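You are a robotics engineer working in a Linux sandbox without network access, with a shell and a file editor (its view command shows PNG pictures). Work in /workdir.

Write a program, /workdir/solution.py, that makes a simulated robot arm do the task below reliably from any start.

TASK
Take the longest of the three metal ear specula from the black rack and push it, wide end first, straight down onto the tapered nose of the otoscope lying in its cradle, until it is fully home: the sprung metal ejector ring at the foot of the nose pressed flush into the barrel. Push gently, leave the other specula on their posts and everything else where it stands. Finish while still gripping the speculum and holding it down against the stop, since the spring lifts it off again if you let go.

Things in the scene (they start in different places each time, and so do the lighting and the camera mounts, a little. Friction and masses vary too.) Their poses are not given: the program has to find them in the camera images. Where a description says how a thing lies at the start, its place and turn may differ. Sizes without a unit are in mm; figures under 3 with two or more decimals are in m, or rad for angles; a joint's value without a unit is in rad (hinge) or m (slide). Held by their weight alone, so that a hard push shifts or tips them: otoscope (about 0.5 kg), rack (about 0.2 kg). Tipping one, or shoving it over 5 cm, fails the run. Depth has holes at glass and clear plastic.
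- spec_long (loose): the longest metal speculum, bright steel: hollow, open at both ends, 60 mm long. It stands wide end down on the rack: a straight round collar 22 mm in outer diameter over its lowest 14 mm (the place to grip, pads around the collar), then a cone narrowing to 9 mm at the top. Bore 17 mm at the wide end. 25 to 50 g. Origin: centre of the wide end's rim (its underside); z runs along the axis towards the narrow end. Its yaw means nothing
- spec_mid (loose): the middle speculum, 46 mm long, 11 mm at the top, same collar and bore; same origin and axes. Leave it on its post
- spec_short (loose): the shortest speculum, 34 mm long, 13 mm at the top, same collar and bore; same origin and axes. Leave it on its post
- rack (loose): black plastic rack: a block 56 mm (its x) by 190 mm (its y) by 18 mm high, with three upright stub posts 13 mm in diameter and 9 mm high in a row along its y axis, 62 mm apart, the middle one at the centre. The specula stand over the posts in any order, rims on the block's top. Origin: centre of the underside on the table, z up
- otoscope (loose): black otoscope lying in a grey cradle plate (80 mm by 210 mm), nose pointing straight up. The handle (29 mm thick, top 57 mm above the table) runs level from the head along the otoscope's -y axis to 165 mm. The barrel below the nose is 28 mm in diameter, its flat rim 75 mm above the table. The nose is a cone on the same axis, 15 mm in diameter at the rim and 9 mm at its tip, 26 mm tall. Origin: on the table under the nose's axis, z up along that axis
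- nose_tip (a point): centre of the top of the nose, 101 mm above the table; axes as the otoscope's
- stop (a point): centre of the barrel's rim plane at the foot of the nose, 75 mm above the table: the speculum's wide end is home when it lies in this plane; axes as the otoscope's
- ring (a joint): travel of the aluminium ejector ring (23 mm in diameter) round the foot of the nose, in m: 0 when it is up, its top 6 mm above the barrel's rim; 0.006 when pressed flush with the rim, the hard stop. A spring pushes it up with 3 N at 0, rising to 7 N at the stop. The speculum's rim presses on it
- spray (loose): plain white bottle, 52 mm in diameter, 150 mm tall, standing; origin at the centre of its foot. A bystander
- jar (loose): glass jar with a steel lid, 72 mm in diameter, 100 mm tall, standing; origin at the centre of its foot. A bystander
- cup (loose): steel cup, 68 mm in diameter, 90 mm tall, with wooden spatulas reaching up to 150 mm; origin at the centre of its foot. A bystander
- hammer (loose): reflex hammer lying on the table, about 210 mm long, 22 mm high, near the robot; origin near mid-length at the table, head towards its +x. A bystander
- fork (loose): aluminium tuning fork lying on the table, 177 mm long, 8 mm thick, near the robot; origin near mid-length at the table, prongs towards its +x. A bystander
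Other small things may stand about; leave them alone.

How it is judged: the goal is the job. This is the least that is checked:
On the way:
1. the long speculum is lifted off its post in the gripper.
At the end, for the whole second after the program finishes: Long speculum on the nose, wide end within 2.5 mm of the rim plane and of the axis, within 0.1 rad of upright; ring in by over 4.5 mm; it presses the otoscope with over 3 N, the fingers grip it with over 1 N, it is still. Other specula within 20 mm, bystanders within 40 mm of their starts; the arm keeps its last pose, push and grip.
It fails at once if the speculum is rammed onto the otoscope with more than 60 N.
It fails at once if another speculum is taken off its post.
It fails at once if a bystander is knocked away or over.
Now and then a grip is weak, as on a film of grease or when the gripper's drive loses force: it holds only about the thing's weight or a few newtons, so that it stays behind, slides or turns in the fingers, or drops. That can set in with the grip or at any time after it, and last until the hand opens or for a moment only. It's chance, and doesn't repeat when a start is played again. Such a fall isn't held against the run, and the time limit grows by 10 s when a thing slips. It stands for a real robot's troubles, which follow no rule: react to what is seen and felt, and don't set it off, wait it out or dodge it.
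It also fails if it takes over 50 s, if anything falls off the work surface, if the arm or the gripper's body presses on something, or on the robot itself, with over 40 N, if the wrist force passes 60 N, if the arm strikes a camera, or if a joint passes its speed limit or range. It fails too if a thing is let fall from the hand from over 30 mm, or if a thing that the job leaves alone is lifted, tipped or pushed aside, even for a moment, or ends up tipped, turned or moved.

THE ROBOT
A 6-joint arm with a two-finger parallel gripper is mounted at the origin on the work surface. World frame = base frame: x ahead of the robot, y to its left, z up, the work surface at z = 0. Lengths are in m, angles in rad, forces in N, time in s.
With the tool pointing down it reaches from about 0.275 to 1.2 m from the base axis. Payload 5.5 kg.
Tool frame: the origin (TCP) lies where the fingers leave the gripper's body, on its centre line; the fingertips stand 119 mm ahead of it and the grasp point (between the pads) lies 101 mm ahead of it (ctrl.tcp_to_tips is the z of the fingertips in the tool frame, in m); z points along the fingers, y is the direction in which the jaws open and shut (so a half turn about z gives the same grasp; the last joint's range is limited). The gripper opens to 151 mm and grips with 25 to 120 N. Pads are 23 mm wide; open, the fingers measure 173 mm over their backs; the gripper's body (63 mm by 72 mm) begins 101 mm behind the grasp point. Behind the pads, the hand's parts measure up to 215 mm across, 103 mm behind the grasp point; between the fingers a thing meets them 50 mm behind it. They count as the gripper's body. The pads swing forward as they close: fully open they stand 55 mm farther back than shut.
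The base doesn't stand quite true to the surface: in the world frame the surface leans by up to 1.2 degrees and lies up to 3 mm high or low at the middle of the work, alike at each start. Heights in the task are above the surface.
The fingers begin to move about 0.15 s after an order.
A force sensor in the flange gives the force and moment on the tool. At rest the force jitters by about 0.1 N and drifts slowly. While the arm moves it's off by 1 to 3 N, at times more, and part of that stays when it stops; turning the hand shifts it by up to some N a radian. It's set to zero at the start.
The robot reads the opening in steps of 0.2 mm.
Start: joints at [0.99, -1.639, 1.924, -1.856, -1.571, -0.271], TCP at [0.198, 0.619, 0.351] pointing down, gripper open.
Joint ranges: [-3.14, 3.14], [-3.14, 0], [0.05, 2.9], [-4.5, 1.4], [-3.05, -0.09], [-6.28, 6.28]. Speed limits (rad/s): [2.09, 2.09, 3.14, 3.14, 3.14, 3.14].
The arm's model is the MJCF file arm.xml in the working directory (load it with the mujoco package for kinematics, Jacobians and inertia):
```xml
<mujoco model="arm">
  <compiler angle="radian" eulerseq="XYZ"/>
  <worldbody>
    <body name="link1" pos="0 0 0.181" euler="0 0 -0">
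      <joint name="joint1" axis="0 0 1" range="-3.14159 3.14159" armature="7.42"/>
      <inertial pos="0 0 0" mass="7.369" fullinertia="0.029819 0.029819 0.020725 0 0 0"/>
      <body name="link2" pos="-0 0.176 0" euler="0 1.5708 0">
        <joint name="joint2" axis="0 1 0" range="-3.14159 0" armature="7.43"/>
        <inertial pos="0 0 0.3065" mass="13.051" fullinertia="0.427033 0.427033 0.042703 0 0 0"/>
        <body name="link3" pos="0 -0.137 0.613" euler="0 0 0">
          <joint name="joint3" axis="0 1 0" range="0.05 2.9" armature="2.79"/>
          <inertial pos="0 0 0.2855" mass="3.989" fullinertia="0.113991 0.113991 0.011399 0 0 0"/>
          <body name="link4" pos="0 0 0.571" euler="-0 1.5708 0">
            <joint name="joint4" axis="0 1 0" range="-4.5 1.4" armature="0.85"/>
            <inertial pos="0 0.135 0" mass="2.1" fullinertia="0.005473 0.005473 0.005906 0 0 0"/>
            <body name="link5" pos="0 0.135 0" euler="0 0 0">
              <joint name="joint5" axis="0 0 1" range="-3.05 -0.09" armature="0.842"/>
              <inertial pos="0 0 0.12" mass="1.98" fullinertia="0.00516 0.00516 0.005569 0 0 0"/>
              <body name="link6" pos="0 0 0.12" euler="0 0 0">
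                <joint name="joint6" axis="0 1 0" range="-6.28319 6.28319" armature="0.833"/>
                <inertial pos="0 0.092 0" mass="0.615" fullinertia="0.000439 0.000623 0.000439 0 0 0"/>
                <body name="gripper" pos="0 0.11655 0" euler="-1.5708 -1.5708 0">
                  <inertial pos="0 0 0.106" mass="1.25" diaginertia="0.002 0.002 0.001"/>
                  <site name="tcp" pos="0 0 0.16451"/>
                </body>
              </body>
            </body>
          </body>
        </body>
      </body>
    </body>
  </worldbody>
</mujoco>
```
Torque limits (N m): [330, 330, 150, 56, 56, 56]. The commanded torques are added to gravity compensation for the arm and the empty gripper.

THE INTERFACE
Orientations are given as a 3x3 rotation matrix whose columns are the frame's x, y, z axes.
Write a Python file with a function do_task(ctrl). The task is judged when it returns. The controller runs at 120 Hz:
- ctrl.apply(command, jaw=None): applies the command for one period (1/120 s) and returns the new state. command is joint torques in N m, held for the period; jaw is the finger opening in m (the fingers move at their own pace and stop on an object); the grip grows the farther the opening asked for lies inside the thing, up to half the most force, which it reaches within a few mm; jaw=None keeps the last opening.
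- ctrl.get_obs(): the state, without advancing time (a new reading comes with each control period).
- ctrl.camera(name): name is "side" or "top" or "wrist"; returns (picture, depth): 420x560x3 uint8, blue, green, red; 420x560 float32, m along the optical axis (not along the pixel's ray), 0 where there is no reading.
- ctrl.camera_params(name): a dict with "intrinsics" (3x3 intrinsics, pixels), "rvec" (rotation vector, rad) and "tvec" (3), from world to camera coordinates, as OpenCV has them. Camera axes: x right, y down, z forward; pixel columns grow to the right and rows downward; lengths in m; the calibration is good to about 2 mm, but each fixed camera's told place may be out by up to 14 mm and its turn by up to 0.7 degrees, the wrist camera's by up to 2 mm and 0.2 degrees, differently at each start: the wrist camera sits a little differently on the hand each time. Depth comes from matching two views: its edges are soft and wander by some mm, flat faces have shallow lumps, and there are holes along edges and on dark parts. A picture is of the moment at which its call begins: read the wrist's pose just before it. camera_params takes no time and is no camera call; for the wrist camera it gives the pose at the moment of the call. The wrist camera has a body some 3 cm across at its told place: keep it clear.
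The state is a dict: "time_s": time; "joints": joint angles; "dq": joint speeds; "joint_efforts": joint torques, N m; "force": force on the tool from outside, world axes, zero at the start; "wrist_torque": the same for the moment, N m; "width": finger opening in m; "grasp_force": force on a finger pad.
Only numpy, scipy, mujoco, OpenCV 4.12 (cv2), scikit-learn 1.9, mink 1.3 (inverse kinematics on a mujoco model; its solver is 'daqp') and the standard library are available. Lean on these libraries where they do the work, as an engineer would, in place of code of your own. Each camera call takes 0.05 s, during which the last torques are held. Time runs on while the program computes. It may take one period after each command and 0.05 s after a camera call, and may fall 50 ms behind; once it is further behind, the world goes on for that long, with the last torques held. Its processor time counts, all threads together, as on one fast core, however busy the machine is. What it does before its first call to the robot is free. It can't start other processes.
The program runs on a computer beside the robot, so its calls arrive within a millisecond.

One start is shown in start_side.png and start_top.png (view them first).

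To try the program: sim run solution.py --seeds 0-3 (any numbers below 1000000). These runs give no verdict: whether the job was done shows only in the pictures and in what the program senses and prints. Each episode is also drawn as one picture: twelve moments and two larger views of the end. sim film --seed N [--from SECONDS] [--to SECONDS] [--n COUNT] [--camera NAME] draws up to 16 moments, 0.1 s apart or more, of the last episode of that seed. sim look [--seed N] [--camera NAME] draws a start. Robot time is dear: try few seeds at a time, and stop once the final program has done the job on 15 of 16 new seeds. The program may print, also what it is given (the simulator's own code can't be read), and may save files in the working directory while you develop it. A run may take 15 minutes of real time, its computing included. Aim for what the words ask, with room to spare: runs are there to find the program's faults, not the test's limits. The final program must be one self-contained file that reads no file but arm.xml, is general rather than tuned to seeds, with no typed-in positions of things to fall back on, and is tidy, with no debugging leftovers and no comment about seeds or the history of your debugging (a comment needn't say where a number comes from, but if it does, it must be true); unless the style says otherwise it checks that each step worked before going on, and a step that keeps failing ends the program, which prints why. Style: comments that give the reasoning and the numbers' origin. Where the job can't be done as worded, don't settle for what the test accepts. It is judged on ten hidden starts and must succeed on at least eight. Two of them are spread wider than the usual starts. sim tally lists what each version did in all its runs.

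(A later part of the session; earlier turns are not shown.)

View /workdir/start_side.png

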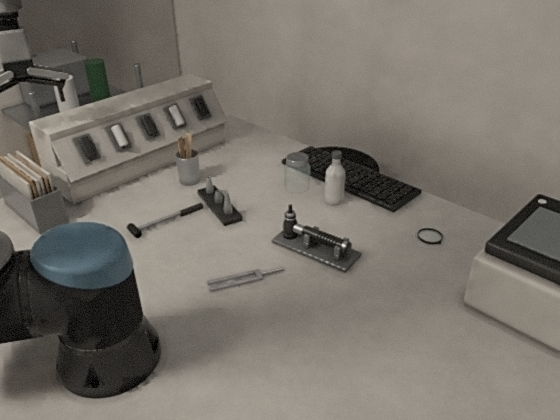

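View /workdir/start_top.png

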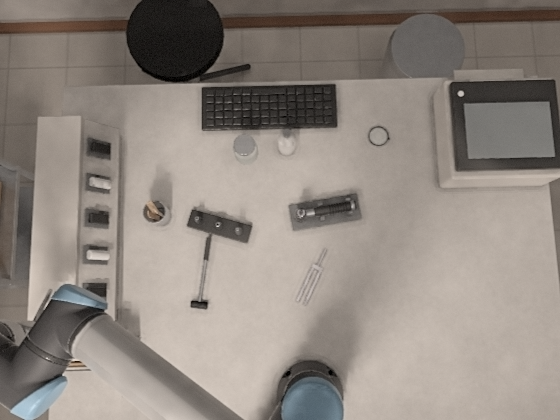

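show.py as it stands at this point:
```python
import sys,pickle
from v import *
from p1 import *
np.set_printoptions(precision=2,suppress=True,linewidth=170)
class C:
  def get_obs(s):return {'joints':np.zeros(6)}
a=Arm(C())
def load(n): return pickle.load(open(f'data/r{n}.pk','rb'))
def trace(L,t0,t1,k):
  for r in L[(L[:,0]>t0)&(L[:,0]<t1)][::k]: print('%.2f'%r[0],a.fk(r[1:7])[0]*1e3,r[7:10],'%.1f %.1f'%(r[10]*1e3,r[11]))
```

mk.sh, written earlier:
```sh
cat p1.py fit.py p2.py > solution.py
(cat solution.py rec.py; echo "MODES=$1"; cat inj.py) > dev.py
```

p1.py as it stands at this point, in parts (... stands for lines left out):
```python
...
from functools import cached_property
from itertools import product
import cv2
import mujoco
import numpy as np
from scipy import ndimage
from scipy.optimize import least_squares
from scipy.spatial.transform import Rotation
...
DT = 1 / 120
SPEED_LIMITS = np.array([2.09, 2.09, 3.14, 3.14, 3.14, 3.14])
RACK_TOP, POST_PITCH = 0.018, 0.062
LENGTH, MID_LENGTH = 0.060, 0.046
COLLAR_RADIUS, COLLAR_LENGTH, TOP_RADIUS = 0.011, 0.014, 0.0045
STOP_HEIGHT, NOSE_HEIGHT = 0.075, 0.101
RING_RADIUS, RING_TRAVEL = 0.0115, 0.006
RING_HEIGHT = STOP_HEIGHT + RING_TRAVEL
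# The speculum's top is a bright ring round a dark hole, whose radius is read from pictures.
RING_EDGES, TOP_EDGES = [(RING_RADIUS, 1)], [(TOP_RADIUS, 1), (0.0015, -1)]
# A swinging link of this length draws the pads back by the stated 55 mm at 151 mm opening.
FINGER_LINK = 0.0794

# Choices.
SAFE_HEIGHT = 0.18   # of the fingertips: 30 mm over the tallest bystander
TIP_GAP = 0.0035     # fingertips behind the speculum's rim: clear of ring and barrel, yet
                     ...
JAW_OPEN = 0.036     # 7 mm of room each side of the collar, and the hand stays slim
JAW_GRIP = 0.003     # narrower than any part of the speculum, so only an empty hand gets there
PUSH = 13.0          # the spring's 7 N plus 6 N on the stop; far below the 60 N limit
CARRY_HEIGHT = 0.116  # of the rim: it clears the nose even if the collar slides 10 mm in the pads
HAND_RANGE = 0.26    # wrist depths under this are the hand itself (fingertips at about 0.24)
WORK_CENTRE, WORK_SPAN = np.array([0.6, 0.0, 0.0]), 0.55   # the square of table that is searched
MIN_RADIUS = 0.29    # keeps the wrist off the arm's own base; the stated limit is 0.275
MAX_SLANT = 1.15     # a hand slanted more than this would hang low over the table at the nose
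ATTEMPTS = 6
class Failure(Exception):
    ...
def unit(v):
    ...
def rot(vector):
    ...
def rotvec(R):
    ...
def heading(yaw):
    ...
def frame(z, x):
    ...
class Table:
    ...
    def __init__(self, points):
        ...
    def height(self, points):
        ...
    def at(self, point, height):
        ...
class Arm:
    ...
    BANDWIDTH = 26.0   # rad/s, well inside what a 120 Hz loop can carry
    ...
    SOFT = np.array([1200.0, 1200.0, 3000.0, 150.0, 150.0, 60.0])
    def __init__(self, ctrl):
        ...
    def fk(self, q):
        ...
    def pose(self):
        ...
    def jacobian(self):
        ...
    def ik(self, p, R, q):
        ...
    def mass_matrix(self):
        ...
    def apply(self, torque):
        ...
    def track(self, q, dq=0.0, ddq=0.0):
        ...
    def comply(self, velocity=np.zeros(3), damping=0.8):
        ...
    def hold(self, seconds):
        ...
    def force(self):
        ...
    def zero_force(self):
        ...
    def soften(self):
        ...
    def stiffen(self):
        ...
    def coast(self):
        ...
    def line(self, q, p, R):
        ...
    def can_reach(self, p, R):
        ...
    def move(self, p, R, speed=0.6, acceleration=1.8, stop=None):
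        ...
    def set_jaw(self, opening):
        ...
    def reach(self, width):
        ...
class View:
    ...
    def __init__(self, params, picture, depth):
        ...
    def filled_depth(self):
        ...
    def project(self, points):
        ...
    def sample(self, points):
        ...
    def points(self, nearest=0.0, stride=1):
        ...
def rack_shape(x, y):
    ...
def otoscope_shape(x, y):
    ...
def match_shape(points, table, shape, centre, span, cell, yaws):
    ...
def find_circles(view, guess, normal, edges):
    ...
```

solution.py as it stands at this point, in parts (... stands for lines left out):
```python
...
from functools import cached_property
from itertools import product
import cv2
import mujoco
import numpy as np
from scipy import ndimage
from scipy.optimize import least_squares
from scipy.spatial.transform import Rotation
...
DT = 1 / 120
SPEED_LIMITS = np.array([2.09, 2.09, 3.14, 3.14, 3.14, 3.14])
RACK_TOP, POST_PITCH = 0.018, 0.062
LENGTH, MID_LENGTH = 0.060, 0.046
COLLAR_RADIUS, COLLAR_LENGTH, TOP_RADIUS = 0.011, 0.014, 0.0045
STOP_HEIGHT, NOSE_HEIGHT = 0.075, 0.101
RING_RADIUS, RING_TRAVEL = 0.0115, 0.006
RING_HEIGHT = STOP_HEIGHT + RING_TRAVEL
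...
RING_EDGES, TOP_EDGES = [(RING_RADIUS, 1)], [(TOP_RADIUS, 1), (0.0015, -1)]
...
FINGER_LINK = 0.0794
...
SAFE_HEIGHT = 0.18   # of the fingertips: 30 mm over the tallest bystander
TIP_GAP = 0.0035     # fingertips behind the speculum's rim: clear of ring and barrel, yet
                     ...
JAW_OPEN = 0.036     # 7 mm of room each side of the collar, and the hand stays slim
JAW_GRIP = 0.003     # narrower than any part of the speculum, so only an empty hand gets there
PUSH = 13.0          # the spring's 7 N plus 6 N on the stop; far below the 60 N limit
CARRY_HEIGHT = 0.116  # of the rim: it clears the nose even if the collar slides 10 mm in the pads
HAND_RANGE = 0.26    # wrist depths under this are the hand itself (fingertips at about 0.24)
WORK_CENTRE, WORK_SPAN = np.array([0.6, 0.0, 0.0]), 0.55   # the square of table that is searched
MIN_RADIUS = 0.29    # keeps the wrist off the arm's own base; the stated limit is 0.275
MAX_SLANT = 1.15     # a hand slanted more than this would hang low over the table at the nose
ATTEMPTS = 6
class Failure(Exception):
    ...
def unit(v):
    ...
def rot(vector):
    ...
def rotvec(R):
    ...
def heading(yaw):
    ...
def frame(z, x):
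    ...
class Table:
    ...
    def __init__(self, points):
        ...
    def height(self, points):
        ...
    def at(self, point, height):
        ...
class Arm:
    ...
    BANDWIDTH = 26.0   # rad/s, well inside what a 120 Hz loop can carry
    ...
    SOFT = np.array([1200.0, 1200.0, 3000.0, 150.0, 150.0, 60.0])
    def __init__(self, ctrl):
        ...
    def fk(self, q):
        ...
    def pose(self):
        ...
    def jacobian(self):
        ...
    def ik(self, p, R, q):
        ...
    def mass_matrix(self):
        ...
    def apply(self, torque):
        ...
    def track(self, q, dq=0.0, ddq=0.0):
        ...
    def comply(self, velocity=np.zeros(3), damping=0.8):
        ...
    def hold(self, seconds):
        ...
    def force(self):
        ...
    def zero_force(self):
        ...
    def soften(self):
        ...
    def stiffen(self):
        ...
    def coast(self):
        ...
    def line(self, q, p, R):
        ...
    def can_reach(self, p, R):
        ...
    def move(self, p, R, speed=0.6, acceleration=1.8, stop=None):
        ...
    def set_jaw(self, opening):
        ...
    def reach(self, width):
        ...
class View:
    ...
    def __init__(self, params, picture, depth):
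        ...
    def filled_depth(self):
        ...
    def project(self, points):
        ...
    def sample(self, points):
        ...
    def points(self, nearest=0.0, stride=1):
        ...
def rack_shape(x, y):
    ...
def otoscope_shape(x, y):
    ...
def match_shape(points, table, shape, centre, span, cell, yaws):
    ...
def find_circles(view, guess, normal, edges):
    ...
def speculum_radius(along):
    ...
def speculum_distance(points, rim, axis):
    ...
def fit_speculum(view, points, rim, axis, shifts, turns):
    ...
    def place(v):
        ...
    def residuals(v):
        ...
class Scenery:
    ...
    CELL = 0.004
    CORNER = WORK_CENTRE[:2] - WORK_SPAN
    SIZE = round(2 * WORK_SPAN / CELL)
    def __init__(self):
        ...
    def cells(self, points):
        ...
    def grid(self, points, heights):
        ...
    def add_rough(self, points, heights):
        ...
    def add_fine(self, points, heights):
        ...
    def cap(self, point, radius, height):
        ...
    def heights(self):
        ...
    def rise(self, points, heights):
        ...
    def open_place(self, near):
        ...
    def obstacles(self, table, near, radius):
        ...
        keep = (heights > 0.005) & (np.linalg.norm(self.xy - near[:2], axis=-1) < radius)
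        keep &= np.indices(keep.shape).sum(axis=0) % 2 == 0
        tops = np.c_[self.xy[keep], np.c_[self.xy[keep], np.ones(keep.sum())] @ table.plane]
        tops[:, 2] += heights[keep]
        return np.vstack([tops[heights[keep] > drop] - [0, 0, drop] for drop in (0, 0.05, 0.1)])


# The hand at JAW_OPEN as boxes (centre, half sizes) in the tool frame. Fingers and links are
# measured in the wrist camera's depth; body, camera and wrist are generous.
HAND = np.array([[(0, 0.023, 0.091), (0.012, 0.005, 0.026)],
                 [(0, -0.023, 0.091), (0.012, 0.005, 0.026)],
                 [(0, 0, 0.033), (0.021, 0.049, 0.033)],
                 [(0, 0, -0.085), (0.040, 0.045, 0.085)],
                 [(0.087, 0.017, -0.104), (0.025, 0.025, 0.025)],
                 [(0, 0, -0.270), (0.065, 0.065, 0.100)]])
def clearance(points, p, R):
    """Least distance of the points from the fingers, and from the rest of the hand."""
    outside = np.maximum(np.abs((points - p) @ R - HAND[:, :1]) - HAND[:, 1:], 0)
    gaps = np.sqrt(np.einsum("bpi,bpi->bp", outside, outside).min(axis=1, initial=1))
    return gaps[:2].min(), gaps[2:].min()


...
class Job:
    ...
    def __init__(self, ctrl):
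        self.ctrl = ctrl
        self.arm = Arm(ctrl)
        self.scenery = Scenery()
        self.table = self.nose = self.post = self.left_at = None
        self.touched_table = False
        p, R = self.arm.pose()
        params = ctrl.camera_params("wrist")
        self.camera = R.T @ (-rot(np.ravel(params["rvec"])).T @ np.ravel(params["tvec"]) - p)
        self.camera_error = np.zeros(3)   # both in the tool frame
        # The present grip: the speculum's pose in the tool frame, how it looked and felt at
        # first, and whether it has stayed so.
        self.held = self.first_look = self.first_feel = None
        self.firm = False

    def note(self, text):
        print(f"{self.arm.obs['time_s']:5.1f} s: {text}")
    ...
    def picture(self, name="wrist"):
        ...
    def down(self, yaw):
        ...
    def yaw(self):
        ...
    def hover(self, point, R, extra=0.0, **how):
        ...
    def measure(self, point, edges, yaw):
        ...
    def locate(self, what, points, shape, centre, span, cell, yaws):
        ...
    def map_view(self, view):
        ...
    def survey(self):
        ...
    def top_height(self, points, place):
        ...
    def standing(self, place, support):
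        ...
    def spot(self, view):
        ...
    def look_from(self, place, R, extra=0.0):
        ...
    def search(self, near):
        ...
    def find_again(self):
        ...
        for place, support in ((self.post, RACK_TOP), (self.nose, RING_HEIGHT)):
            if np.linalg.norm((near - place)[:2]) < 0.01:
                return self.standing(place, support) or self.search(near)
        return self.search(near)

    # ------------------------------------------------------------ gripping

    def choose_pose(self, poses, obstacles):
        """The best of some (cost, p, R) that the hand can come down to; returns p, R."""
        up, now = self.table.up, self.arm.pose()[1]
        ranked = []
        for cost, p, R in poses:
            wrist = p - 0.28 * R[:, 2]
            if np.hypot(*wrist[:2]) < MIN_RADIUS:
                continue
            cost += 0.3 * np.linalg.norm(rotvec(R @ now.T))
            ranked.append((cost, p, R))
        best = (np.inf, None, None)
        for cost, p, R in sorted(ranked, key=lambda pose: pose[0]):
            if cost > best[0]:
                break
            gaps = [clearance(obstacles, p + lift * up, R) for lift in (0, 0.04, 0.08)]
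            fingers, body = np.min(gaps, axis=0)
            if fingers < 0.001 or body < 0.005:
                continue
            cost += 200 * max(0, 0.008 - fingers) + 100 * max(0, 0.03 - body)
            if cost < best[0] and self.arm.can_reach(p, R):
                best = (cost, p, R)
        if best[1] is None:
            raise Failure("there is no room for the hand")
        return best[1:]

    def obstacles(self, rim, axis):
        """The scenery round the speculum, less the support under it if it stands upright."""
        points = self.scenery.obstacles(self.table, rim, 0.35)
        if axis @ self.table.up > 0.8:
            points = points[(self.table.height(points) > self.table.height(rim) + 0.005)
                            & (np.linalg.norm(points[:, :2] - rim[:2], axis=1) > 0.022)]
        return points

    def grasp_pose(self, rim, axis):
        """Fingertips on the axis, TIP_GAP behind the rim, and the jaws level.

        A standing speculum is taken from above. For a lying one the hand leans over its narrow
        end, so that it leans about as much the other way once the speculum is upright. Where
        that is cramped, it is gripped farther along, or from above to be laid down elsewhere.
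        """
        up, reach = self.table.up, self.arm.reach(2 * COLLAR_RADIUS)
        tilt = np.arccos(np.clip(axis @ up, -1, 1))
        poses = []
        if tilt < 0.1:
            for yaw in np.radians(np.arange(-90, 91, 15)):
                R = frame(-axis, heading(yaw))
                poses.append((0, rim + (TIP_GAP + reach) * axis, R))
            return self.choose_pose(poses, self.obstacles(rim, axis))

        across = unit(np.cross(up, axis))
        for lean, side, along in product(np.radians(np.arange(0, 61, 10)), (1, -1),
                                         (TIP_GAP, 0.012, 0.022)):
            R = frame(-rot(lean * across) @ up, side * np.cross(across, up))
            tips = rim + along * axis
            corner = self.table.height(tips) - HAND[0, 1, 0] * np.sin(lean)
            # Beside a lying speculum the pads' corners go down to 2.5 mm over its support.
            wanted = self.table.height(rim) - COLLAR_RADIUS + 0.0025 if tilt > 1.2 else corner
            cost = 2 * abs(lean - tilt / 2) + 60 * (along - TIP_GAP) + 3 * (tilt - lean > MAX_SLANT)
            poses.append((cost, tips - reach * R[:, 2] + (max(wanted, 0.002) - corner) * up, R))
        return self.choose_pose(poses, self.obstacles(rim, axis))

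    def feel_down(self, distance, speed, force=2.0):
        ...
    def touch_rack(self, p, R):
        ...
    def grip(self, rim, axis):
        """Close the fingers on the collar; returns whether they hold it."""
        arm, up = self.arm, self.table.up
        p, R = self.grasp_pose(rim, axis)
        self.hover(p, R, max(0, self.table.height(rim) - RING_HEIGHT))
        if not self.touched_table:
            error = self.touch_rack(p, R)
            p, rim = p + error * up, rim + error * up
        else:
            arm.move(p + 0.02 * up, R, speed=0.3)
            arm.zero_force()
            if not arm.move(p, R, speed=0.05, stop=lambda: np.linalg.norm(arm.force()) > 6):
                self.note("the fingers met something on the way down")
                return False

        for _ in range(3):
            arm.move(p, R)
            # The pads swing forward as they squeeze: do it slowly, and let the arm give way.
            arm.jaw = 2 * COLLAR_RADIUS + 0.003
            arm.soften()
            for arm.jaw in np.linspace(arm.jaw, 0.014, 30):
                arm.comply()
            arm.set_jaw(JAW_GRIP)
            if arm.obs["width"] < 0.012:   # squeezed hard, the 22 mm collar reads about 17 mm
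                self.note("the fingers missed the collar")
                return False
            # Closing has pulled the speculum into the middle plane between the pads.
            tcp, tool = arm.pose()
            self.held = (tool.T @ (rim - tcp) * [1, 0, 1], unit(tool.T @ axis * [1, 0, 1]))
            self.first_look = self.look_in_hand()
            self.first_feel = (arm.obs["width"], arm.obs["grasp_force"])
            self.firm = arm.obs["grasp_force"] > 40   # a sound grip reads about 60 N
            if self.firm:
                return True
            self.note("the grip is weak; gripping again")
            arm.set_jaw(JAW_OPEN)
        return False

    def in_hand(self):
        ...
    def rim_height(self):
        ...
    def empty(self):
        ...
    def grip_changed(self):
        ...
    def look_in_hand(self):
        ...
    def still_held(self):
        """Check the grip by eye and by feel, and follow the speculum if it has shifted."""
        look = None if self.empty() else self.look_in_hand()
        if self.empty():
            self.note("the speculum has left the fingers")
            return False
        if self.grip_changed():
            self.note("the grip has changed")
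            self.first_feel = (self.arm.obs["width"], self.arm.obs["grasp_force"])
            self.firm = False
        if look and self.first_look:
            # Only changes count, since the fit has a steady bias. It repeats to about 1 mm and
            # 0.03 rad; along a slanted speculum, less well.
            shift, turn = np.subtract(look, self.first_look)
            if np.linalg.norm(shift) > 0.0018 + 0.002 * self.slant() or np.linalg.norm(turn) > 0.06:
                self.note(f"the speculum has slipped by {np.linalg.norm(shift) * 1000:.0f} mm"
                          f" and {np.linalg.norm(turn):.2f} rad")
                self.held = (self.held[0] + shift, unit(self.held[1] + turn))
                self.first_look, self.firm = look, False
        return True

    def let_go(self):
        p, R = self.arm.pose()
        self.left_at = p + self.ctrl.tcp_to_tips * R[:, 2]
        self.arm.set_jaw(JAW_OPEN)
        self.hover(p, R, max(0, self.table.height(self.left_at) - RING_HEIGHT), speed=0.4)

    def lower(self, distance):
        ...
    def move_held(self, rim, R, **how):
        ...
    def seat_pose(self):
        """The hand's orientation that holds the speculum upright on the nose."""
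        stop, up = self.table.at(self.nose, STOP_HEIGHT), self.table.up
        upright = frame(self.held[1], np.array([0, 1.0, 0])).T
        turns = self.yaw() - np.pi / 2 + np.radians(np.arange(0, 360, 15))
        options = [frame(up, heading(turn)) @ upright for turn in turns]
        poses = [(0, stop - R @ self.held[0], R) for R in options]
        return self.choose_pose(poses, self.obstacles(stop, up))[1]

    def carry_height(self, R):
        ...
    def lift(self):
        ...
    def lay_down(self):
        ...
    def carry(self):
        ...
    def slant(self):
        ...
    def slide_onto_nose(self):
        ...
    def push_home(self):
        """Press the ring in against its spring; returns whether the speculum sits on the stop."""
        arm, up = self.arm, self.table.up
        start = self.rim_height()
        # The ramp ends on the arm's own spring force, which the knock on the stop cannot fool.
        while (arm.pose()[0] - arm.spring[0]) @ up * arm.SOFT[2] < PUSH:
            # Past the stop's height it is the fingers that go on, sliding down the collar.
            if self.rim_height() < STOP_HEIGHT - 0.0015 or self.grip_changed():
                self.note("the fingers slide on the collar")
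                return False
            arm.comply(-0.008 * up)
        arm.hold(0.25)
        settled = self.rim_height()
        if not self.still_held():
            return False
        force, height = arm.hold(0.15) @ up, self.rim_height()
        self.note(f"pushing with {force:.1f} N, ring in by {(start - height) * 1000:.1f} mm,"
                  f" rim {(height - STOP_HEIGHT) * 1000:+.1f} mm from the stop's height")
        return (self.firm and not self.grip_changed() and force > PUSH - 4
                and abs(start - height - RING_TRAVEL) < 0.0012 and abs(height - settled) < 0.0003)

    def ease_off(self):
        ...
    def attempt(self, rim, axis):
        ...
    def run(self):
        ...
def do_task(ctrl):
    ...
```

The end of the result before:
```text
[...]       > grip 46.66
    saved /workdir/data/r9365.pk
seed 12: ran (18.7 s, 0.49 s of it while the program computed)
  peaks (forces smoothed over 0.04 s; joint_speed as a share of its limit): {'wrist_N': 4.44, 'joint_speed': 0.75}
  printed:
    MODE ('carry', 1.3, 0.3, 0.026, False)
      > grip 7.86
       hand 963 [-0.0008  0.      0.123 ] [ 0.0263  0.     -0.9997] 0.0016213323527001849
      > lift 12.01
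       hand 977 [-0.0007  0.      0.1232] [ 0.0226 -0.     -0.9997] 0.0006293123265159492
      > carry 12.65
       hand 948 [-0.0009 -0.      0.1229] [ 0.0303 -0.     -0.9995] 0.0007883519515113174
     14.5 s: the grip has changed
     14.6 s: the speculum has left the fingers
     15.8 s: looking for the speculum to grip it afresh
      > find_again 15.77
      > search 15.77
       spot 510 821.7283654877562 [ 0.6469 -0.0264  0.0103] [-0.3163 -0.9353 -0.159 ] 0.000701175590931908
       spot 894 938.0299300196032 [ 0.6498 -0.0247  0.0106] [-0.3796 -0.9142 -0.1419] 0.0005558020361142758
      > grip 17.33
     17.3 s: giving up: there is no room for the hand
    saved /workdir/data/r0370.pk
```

```bash
cd /workdir; python -c "
from show import *
L,S=load('0226');trace(L,18.5,20,8)
L,S=load('3913');trace(L,23.4,25,8);i=np.argmax(L[:,9]);trace(L,L[i,0]-.06,L[i,0]+.06,1)
L,S=load('9365');trace(L,19.2,21.3,8);I=[[s for s in S if s[4]['time_s']<16.4][-1][2]];print(a.fk(L[L[:,0]>20.5][0,1:7]))
L,S=load('0370');I+=[S[-1][2]]
cv2.imwrite('m.png',np.hstack(I))
"; sim film --seed 15 --from 19 --to 22 --n 6 --camera wrist
```

View /workdir/m.png

```text
18.51 [ 679.04 -182.6   195.25] [0.37 0.18 6.14] 21.4 11.1
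18.57 [ 679.05 -182.6   194.83] [-0.17  0.28  8.24] 21.4 11.3
18.64 [ 679.06 -182.61  194.78] [-0.75  0.47 11.06] 21.4 11.5
18.71 [ 679.04 -182.6   194.78] [ 0.5  -0.16 10.98] 21.4 11.5
18.77 [ 679.05 -182.6   194.73] [-0.5   0.53 13.69] 21.4 11.7
18.84 [ 679.03 -182.59  194.72] [ 0.09 -0.21 14.66] 21.4 11.7
18.91 [ 679.03 -182.59  194.71] [-0.07  0.42 14.67] 21.4 11.8
18.98 [ 679.   -182.58  194.76] [ 0.78 -0.43 12.14] 21.4 11.5
19.04 [ 679.01 -182.59  194.73] [ 0.07 -0.23 13.51] 21.4 11.6
19.11 [ 679.01 -182.6   194.74] [ 0.61 -0.41 12.81] 21.4 11.6
19.18 [ 679.02 -182.6   194.74] [ 0.04 -0.53 13.24] 21.4 11.6
19.24 [ 679.02 -182.61  194.75] [ 0.52  0.08 12.74] 21.4 11.6
19.36 [ 679.03 -182.61  194.74] [ 0.76 -0.46 12.66] 21.4 11.6
19.43 [ 679.03 -182.62  194.74] [ 0.19 -0.2  12.63] 21.4 11.6
23.41 [554.76 -29.85 195.64] [ 0.12  2.49 11.3 ] 16.4 62.7
23.48 [554.75 -29.84 195.66] [1.47 1.97 9.75] 16.4 62.3
23.54 [554.77 -29.84 195.63] [ 0.21  2.39 13.5 ] 16.4 62.8
23.61 [554.76 -29.84 195.62] [ 0.61  2.1  13.86] 16.4 62.9
23.68 [554.76 -29.83 195.61] [ 0.39  2.27 15.98] 16.4 63.1
23.74 [554.75 -29.83 195.63] [ 1.18  2.03 13.21] 16.4 62.8
23.81 [554.75 -29.83 195.62] [ 1.09  1.76 13.04] 16.4 62.8
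23.88 [554.74 -29.83 195.63] [ 1.4   1.76 13.26] 16.4 62.9
23.94 [554.75 -29.84 195.63] [ 0.81  1.93 13.25] 16.4 62.8
24.01 [554.74 -29.84 195.63] [ 1.69  1.39 13.19] 16.4 62.8
24.12 [554.74 -29.85 195.63] [ 1.34  1.63 13.02] 16.4 62.8
24.19 [554.74 -29.85 195.63] [ 1.26  1.73 13.26] 16.4 62.8
24.26 [554.74 -29.86 195.63] [ 1.25  1.7  13.06] 16.4 62.8
23.65 [554.76 -29.84 195.61] [ 0.31  1.85 14.86] 16.4 63.0
23.66 [554.76 -29.84 195.61] [ 0.61  1.82 14.95] 16.4 63.1
23.67 [554.76 -29.83 195.61] [ 0.27  1.8  15.95] 16.4 63.1
23.68 [554.76 -29.83 195.61] [ 0.39  2.27 15.98] 16.4 63.1
23.68 [554.76 -29.84 195.61] [ 0.43  2.25 16.  ] 16.4 63.1
23.69 [554.76 -29.83 195.6 ] [ 0.02  1.99 16.48] 16.4 63.2
23.70 [554.76 -29.83 195.6 ] [ 0.64  1.98 16.36] 16.4 63.2
23.71 [554.76 -29.83 195.6 ] [ 0.65  1.65 16.84] 16.4 63.2
23.72 [554.76 -29.83 195.6 ] [ 0.67  2.   16.42] 16.4 63.2
23.73 [554.76 -29.83 195.61] [ 0.66  2.25 14.89] 16.4 63.1
23.73 [554.76 -29.83 195.62] [ 0.88  1.75 13.67] 16.4 62.9
23.74 [554.75 -29.83 195.63] [ 1.18  2.03 13.21] 16.4 62.8
23.75 [554.74 -29.82 195.63] [ 1.72  1.87 12.73] 16.4 62.8
23.76 [554.74 -29.82 195.63] [ 2.2   1.68 12.54] 16.4 62.8
23.77 [554.74 -29.82 195.64] [ 2.11  1.76 12.  ] 16.4 62.7
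19.21 [746.08 -20.12 104.04] [-0.27 -5.3  -1.32] 36.0 0.0
19.27 [746.07 -20.08 101.91] [-0.55 -4.87 -1.78] 36.0 0.0
19.34 [746.07 -20.1   99.04] [-0.11 -4.48 -1.62] 36.0 0.0
19.41 [746.08 -20.09  95.78] [ 0.47 -3.95 -2.05] 36.0 0.0
19.48 [746.08 -20.06  92.5 ] [ 0.46 -4.36 -2.13] 36.0 0.0
19.54 [746.08 -20.04  89.65] [ 0.38 -4.25 -2.42] 36.0 0.0
19.61 [746.1  -19.99  87.52] [-0.14 -4.58 -2.71] 36.0 0.0
19.68 [746.11 -20.01  86.3 ] [-0.28 -4.81 -1.91] 36.0 0.0
19.74 [746.12 -20.01  85.85] [ 0.21 -4.67 -1.89] 36.0 0.0
19.81 [746.1  -20.03  85.8 ] [ 0.02 -4.74 -2.  ] 36.0 0.0
19.88 [746.09 -20.01  85.79] [-0.15 -4.45 -1.83] 36.0 0.0
19.94 [746.1  -20.    85.81] [ 0.23 -4.78 -1.8 ] 36.0 0.0
20.01 [746.09 -19.96  85.75] [-0.11 -4.95 -1.84] 36.0 0.0
20.07 [746.11 -19.99  85.76] [-0.01 -4.64 -1.75] 36.0 0.0
20.14 [746.11 -19.99  85.79] [-0.15 -4.6  -2.12] 36.0 0.0
20.21 [746.09 -20.01  85.79] [ 0.18 -4.84 -1.99] 36.0 0.0
20.27 [746.1  -20.01  85.78] [ 0.08 -4.85 -2.16] 28.3 0.0
20.34 [746.09 -20.01  85.78] [ 0.31 -4.29 -2.28] 25.1 0.0
20.41 [746.07 -20.    85.78] [-0.1  -4.8  -2.17] 24.9 0.0
20.48 [746.07 -20.02  85.78] [ 0.28 -4.76 -2.06] 24.6 0.0
20.54 [746.06 -20.04  85.78] [ 0.06 -4.3  -2.11] 21.7 0.0
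20.61 [746.04 -20.04  85.77] [ 0.56 -4.89 -1.6 ] 18.7 1.2
20.68 [746.04 -20.05  85.92] [-0.13 -4.78 -0.85] 16.0 18.4
20.74 [746.05 -20.02  86.32] [ 0.16 -4.89  3.85] 10.9 63.2
20.81 [746.07 -20.11  86.44] [ 0.16 -4.41 -1.55] 10.9 62.4
20.88 [746.1  -20.15  86.36] [ 0.5  -4.74 -0.17] 10.9 62.6
20.94 [746.09 -20.16  86.36] [ 0.48 -4.9  -0.73] 10.9 62.7
21.01 [746.09 -20.17  86.36] [ 0.31 -4.76 -0.77] 10.9 62.6
21.07 [746.1  -20.17  86.31] [ 0.22 -4.66 -2.49] 13.5 40.5
21.14 [746.09 -20.2   86.05] [ 0.06 -5.14 -2.33] 23.7 0.0
21.21 [746.07 -20.17  85.88] [ 0.25 -4.94 -2.06] 34.4 0.0
21.27 [746.05 -20.13  85.81] [ 0.13 -4.85 -1.9 ] 36.0 0.0
(array([ 0.75, -0.02,  0.09]), array([[ 0.5 , -0.63, -0.59],
       [-0.4 , -0.78,  0.49],
       [-0.77, -0.01, -0.64]]))
picture: /workdir/pics/part_0_15.png
```

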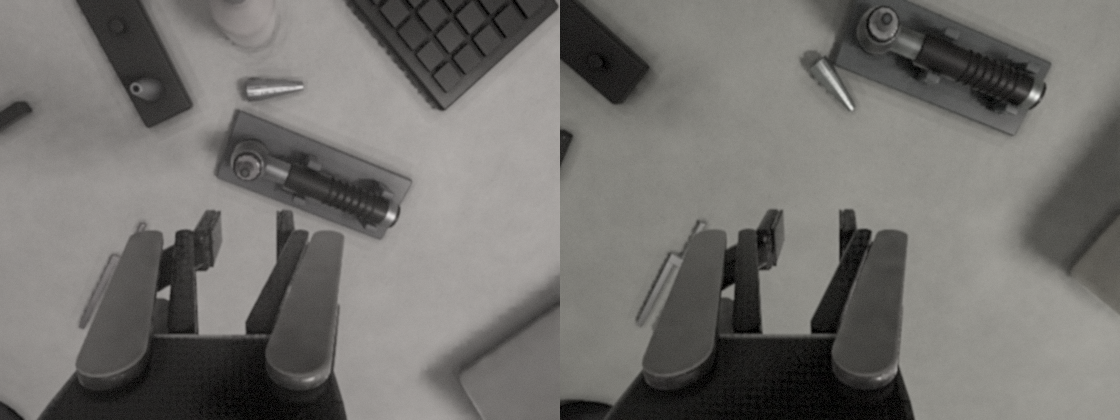

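```bash
cd /workdir; python - <<'E'
s=open('p2.py').read()
def between(a,b,new):
    global s
    i=s.index(a); j=s.index(b,i); s=s[:i]+new+s[j:]
def rep(a,b):
    global s
    assert s.count(a)==1,(a,s.count(a)); s=s.replace(a,b)
between('# The hand at JAW_OPEN','    gaps = np.sqrt','''def clearance(points, p, R, opening=JAW_OPEN):
    """Least distance of the points from the fingers, and from the rest of the hand.

    The hand is a few boxes (centre, half sizes) in the tool frame. Fingers and links are
    measured in the wrist camera's depth; body, camera and wrist are generous.
    """
    boxes = np.array([[(0, opening / 2 + 0.005, 0.091), (PAD_WIDTH / 2, 0.005, 0.026)],
                      [(0, -opening / 2 - 0.005, 0.091), (PAD_WIDTH / 2, 0.005, 0.026)],
                      [(0, 0, 0.033), (0.021, opening / 2 + 0.031, 0.033)],
                      [(0, 0, -0.085), (0.040, 0.045, 0.085)],
                      [(0.087, 0.017, -0.104), (0.025, 0.025, 0.025)],
                      [(0, 0, -0.270), (0.065, 0.065, 0.100)]])
    outside = np.maximum(np.abs((points - p) @ R - boxes[:, :1]) - boxes[:, 1:], 0)
''')
between('    def choose_pose(','    def obstacles(self, rim','''    def choose_pose(self, poses, obstacles):
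        """The best of some (cost, p, R, opening) that the hand can come straight down to.

        Turning the hand far adds to the cost, and so does passing close to anything.
        """
        up, now = self.table.up, self.arm.pose()[1]
        ranked = [(cost + 0.3 * np.linalg.norm(rotvec(R @ now.T)), p, R, opening)
                  for cost, p, R, opening in poses
                  if np.hypot(*(p - WRIST_LENGTH * R[:, 2])[:2]) > MIN_RADIUS]
        least, best = np.inf, None
        for cost, p, R, opening in sorted(ranked, key=lambda pose: pose[0]):
            if cost > least:
                break
            gaps = [clearance(obstacles, p + lift * up, R, opening) for lift in (0, 0.04, 0.08)]
            fingers, body = np.min(gaps, axis=0)
            cost += 200 * max(0, 0.008 - fingers) + 100 * max(0, 0.03 - body)
            if fingers > 0.001 and body > 0.005 and cost < least and self.arm.can_reach(p, R):
                least, best = cost, (p, R, opening)
        if best is None:
            raise Failure("there is no room for the hand")
        return best

''')
rep("poses.append((0, rim + (TIP_GAP + reach) * axis, R))","poses.append((0, rim + (TIP_GAP + reach) * axis, R, JAW_OPEN))")
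rep("(TIP_GAP, 0.012, 0.022)):","(TIP_GAP, 0.012, 0.022, 0.032)):")
rep("HAND[0, 1, 0] * np.sin(lean)","PAD_WIDTH / 2 * np.sin(lean)")
rep("""            poses.append((cost, tips - reach * R[:, 2] + (max(wanted, 0.002) - corner) * up, R))
""","""            p = tips - reach * R[:, 2] + (max(wanted, 0.002) - corner) * up
            poses.append((cost, p, R, 2 * speculum_radius(along - 0.006) + 0.008))
""")
rep("3 * (tilt - lean > MAX_SLANT)","4 * (tilt - lean > MAX_SLANT)")
rep("""        p, R = self.grasp_pose(rim, axis)
""","""        p, R, self.opening = self.grasp_pose(rim, axis)
        arm.jaw = self.opening
""")
rep("arm.jaw = 2 * COLLAR_RADIUS + 0.003","arm.jaw = min(self.opening, 2 * COLLAR_RADIUS + 0.003)")
rep("""            if arm.obs["width"] < 0.012:   # squeezed hard, the 22 mm collar reads about 17 mm
                self.note("the fingers missed the collar")
""","""            if self.empty():
                self.note("the fingers have closed on nothing")
""")
rep("""            self.first_feel = (arm.obs["width"], arm.obs["grasp_force"])
            self.firm = arm""","""            if self.first_look:
                # The depth fit is biased by up to 4 mm, so it overrules only a gross difference.
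                shift, turn = np.linalg.norm(np.subtract(self.first_look, self.held), axis=1)
                if shift > 0.007 or turn > 0.12:
                    self.held = self.first_look
            self.first_feel = (arm.obs["width"], arm.obs["grasp_force"])
            self.firm = arm""")
rep("            arm.set_jaw(JAW_OPEN)\n        return False","            arm.set_jaw(self.opening)\n        return False")
rep("self.arm.set_jaw(JAW_OPEN)\n","self.arm.set_jaw(self.opening)\n")
rep("poses = [(0, stop - R @ self.held[0], R) for","poses = [(0, stop - R @ self.held[0], R, JAW_OPEN) for")
rep("        self.firm = False\n\n    def note","        self.firm = False\n        self.opening = JAW_OPEN\n\n    def note")
rep("""        return (self.firm and not self.grip_changed() and force > PUSH - 4
                and abs(start - height - RING_TRAVEL) < 0.0012 and abs(height - settled) < 0.0003)
""","""        # The ring is felt only after it has gone in a few tenths, so its travel reads short;
        # a travel that reads long has some sliding in it.
        return (self.firm and not self.grip_changed() and force > PUSH - 4
                and -0.001 < start - height - RING_TRAVEL < 0.0005
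                and abs(height - settled) < 0.00015)
""")
open('p2.py','w').write(s)
s=open('p1.py').read()
rep("# The speculum's top is","PAD_WIDTH = 0.023\nWRIST_LENGTH = 0.281   # from the TCP back to the wrist's centre, in arm.xml\n# The speculum's top is")
open('p1.py','w').write(s)
E
r(){ sh mk.sh "[$1]"; sim run dev.py --seeds $2 | grep -v -e disc -e drawn -e '^1 run'; }
r "('carry',1.0,0.075,0.03,True)" 15; r "('carry',1.3,0.3,0.026,False)" 12; r "('push_home',0,5,0.0219,True)" 14;  r "('carry',1.0,0.11,0.0225,True)" 16
```

```text
seed 15: stopped at 50.00 s: out of time (50.0 s, 1.35 s of it while the program computed)
  peaks (forces smoothed over 0.04 s; joint_speed as a share of its limit): {'wrist_N': 5.18, 'joint_speed': 0.75}
  printed:
    MODE ('carry', 1.0, 0.075, 0.03, True)
      > grip 7.53
       hand 1018 [-0.0008  0.      0.1233] [ 0.0221  0.     -0.9998] 0.0020303333076027393
      > lift 11.63
       hand 959 [ 0.0001 -0.      0.1239] [ 0. -0. -1.] 0.0006529651600658561
      > carry 12.27
       hand 952 [0.0001 0.     0.1236] [-0.0002  0.     -1.    ] 0.0007593494222494868
     13.9 s: the speculum has left the fingers
     15.1 s: looking for the speculum to grip it afresh
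      > find_again 15.05
      > search 15.05
       spot 636 401.05910238359263 [0.7115 0.1072 0.1377] [-0.1184 -0.9913  0.0568] 0.0019039291590031236
       spot 628 914.3619293190495 [0.6529 0.0487 0.0093] [ 0.859  -0.4948 -0.1315] 0.0005936338438414953
       spot 848 910.7486262940001 [0.6536 0.0491 0.0095] [ 0.8662 -0.4785 -0.1443] 0.000591094359427374
      > grip 16.43
       hand 849 [-0.0072  0.      0.1324] [ 0.3322  0.     -0.9432] 0.0036246980752460264
      > lift 21.13
       hand 902 [0.0043 0.     0.137 ] [ 0.0378  0.     -0.9993] 0.003745965423535885
     21.8 s: the speculum has slipped by 12 mm and 0.30 rad
     23.7 s: looking for the speculum to grip it afresh
      > find_again 23.72
      > search 23.72
       spot 574 903.9329177419557 [0.6532 0.0503 0.0094] [ 0.8546 -0.5025 -0.1308] 0.0007193361850252626
       spot 879 951.888742630394 [0.6541 0.0489 0.0092] [ 0.8721 -0.4728 -0.1262] 0.00063406173377206
      > grip 25.63
       hand 847 [-0.02   -0.      0.1099] [ 0.907 -0.    -0.421] 0.00396321629491224
      > lift 30.02
       hand 912 [-0.0204 -0.      0.1085] [ 0.9345  0.     -0.3559] 0.004068370485098328
     30.7 s: the speculum has slipped by 1 mm and 0.07 rad
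     33.2 s: looking for the speculum to grip it afresh
      > find_again 33.25
      > search 33.25
       spot 586 923.0293008613462 [0.6523 0.0497 0.0092] [ 0.8666 -0.4856 -0.1143] 0.0006359289151119445
       spot 893 965.7003585140163 [0.6543 0.0497 0.0096] [ 0.8527 -0.5041 -0.137 ] 0.0006273699597946138
      > grip 35.16
       hand 836 [-0.0195 -0.      0.1094] [ 0.9068 -0.     -0.4215] 0.0034273890936311687
      > lift 39.52
       hand 918 [-0.0241 -0.      0.1118] [ 0.9218 -0.     -0.3877] 0.00403359592271278
     40.2 s: the speculum has slipped by 5 mm and 0.04 rad
     42.7 s: looking for the speculum to grip it afresh
      > find_again 42.68
      > search 42.68
       spot 595 937.1441612198444 [0.6528 0.049  0.0094] [ 0.8702 -0.4753 -0.1294] 0.0006235234721849016
       spot 846 915.2501950471027 [0.6549 0.0488 0.0094] [ 0.8615 -0.4897 -0.1343] 0.0006541033577587599
      > grip 44.58
       hand 836 [-0.0061  0.      0.1345] [ 0.3093 -0.     -0.951 ] 0.003619679910070755
      > lift 48.97
       hand 880 [-0.0051  0.      0.1386] [ 0.3096 -0.     -0.9509] 0.004275787781937898
     49.6 s: the speculum has slipped by 4 mm and 0.00 rad
    saved /workdir/data/r9365.pk
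seed 12: stopped at 50.00 s: out of time (50.0 s, 1.02 s of it while the program computed)
  peaks (forces smoothed over 0.04 s; joint_speed as a share of its limit): {'wrist_N': 9.24, 'joint_speed': 0.75}
  printed:
    MODE ('carry', 1.3, 0.3, 0.026, False)
      > grip 7.93
       hand 981 [-0.0008  0.      0.1226] [ 0.0248  0.     -0.9997] 0.0010873209261048895
      > lift 12.07
       hand 975 [-0.0008  0.      0.1228] [ 0.024   0.     -0.9997] 0.0007002410709138505
      > carry 12.65
       hand 941 [-0.0007 -0.      0.1229] [ 0.0204 -0.     -0.9998] 0.0006686848530091181
     14.5 s: the grip has changed
     14.6 s: the speculum has left the fingers
     15.8 s: looking for the speculum to grip it afresh
      > find_again 15.76
      > search 15.76
       spot 551 841.2719265773201 [0.6468 0.0147 0.011 ] [ 0.5973 -0.7886 -0.1463] 0.0006194505830228923
       spot 828 879.1695718897569 [0.6463 0.016  0.0115] [ 0.6091 -0.7773 -0.1574] 0.0005981341709489338
      > grip 17.18
       hand 1529 [-0.0072  0.      0.1129] [ 0.9985  0.     -0.0553] 0.0021483926488023346
      > lift 21.75
       hand 1598 [-0.0051 -0.      0.1126] [ 0.9994  0.     -0.036 ] 0.0016372171280392902
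      > lay_down 22.39
       hand 1493 [-0.0054 -0.      0.113 ] [ 0.9989 -0.     -0.0467] 0.0009331315199949424
       hand 1480 [-0.0054 -0.      0.1128] [ 0.9991  0.     -0.0423] 0.0006811934478092446
       hand 1560 [-0.006   0.      0.1127] [ 0.999   0.     -0.0457] 0.0013321927674882202
     27.5 s: looking for the speculum to grip it afresh
      > find_again 27.5
      > search 27.5
       spot 700 1049.556396520985 [0.5754 0.0362 0.0109] [ 0.9909  0.0284 -0.1312] 0.000567427101541255
       spot 976 1048.641112467983 [0.5748 0.0353 0.0109] [ 0.9906  0.0564 -0.1247] 0.0006084781683251718
      > grip 28.94
       hand 1529 [-0.0055 -0.      0.1152] [ 0.9757 -0.     -0.2191] 0.0009266655814938188
      > lift 32.8
       hand 1575 [-0.0048  0.      0.1149] [ 0.9776 -0.     -0.2106] 0.0006808919886410494
      > lay_down 33.38
       hand 1486 [-0.0049 -0.      0.115 ] [ 0.9779  0.     -0.209 ] 0.0009587984615979055
       hand 1448 [-0.005   0.      0.1151] [ 0.9767  0.     -0.2147] 0.000561551985188648
       hand 1539 [-0.0052 -0.      0.1153] [ 0.9751 -0.     -0.2219] 0.0007891306247205627
     37.9 s: looking for the speculum to grip it afresh
      > find_again 37.92
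      > search 37.92
       spot 670 1003.4293233093516 [0.5758 0.0374 0.0108] [ 0.9919  0.0067 -0.1268] 0.0006305947257763013
       spot 993 1065.9711554840082 [0.5761 0.0348 0.0112] [ 0.9878  0.0768 -0.1354] 0.0005119148310357849
      > grip 39.47
       hand 1522 [-0.0053  0.      0.1155] [ 0.9763 -0.     -0.2164] 0.0009438843196895082
      > lift 43.38
       hand 1551 [-0.0048 -0.      0.1153] [ 0.9776 -0.     -0.2103] 0.0008092003226931925
      > lay_down 43.97
       hand 1484 [-0.0049 -0.      0.1153] [ 0.9786 -0.     -0.2059] 0.0007375990551081173
       hand 1464 [-0.0055  0.      0.1152] [ 0.9779  0.     -0.2089] 0.0008929368678131086
       hand 1536 [-0.0055  0.      0.1154] [ 0.977  -0.     -0.2132] 0.0008938685191271635
     48.5 s: looking for the speculum to grip it afresh
      > find_again 48.49
      > search 48.49
       spot 690 1034.914143348434 [0.5763 0.0364 0.0105] [ 0.9899  0.0703 -0.1228] 0.0006017842255381619
       spot 978 1051.354067573336 [0.5762 0.0356 0.0109] [ 0.9889  0.0698 -0.1308] 0.0005140274134964708
    saved /workdir/data/r0370.pk
seed 14: ran (29.88 s, 0.43 s of it while the program computed)
  peaks (forces smoothed over 0.04 s; joint_speed as a share of its limit): {'wrist_N': 19.37, 'joint_speed': 0.74}
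  printed:
    MODE ('push_home', 0, 5, 0.0219, True)
      > grip 8.04
       hand 988 [-0.0007 -0.      0.1223] [ 0.0147  0.     -0.9999] 0.0012013283758297926
     12.3 s: the grip is weak; gripping again
       hand 995 [-0.0008  0.      0.1232] [ 0.0178  0.     -0.9998] 0.0014125964068481003
      > lift 14.06
       hand 955 [-0.0011  0.      0.1231] [ 0.031  -0.     -0.9995] 0.0009100308148547417
      > carry 14.71
       hand 955 [-0.0007 -0.      0.1234] [ 0.0149 -0.     -0.9999] 0.00063088132384224
       hand 939 [-0.0008 -0.      0.1229] [ 0.0207 -0.     -0.9998] 0.0007293039481114878
      > slide_onto_nose 17.56
      > push_home 19.43
     20.6 s: the fingers slide on the collar
     22.0 s: looking for the speculum to grip it afresh
      > find_again 21.99
      > grip 22.74
       hand 932 [-0.0001  0.      0.1228] [ 0.0008 -0.     -1.    ] 0.0006504677484064345
      > push_home 26.82
       hand 957 [-0.0004  0.      0.1227] [ 0.01 -0.   -1.  ] 0.0007013750218521766
     28.6 s: pushing with 13.5 N, ring in by 5.6 mm, rim -0.1 mm from the stop's height
     28.6 s: the speculum is home
    saved /workdir/data/r0226.pk
seed 16: ran (36.83 s, 0.41 s of it while the program computed)
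  peaks (forces smoothed over 0.04 s; joint_speed as a share of its limit): {'wrist_N': 18.4, 'joint_speed': 0.75}
  printed:
    MODE ('carry', 1.0, 0.11, 0.0225, True)
      > grip 7.87
       hand 981 [-0.0002 -0.      0.1233] [ 0.0145  0.     -0.9999] 0.0009346814966766854
      > lift 11.82
       hand 1004 [-0.0004 -0.      0.1229] [ 0.012  -0.     -0.9999] 0.0007216575097773697
      > carry 12.41
       hand 977 [-0.0009 -0.      0.1231] [ 0.0233 -0.     -0.9997] 0.0007916322592093732
     14.1 s: the speculum has left the fingers
     15.2 s: looking for the speculum to grip it afresh
      > find_again 15.21
      > search 15.21
       spot 486 846.2777213080993 [ 0.4818 -0.149   0.009 ] [ 0.0125 -0.9892 -0.1462] 0.0006540762244394227
       spot 929 984.1995631650947 [ 0.4823 -0.1472  0.0098] [ 0.0126 -0.9902 -0.1393] 0.0005880850637915255
      > grip 16.81
       hand 1496 [0.001 0.    0.121] [-0.7279 -0.     -0.6857] 0.0011943575298391145
      > lift 21.43
       hand 1529 [ 0.0002 -0.      0.1204] [-0.7352  0.     -0.6778] 0.0009086501892179681
      > carry 22.02
       hand 1411 [ 0.0019 -0.      0.1217] [-0.7351 -0.     -0.6779] 0.0009760716604317877
       hand 1429 [ 0.0018 -0.      0.1217] [-0.7296  0.     -0.6839] 0.0006442197986360671
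      > slide_onto_nose 24.97
     28.7 s: looking for the speculum to grip it afresh
      > find_again 28.68
      > grip 29.69
       hand 958 [-0.0005  0.      0.1227] [ 0.0155 -0.     -0.9999] 0.0005859916245859145
      > push_home 33.77
       hand 984 [-0.      0.      0.1228] [ 0.0078  0.     -1.    ] 0.0006122964706810107
     35.5 s: pushing with 13.8 N, ring in by 5.6 mm, rim -0.1 mm from the stop's height
     35.5 s: the speculum is home
    saved /workdir/data/r3583.pk
```

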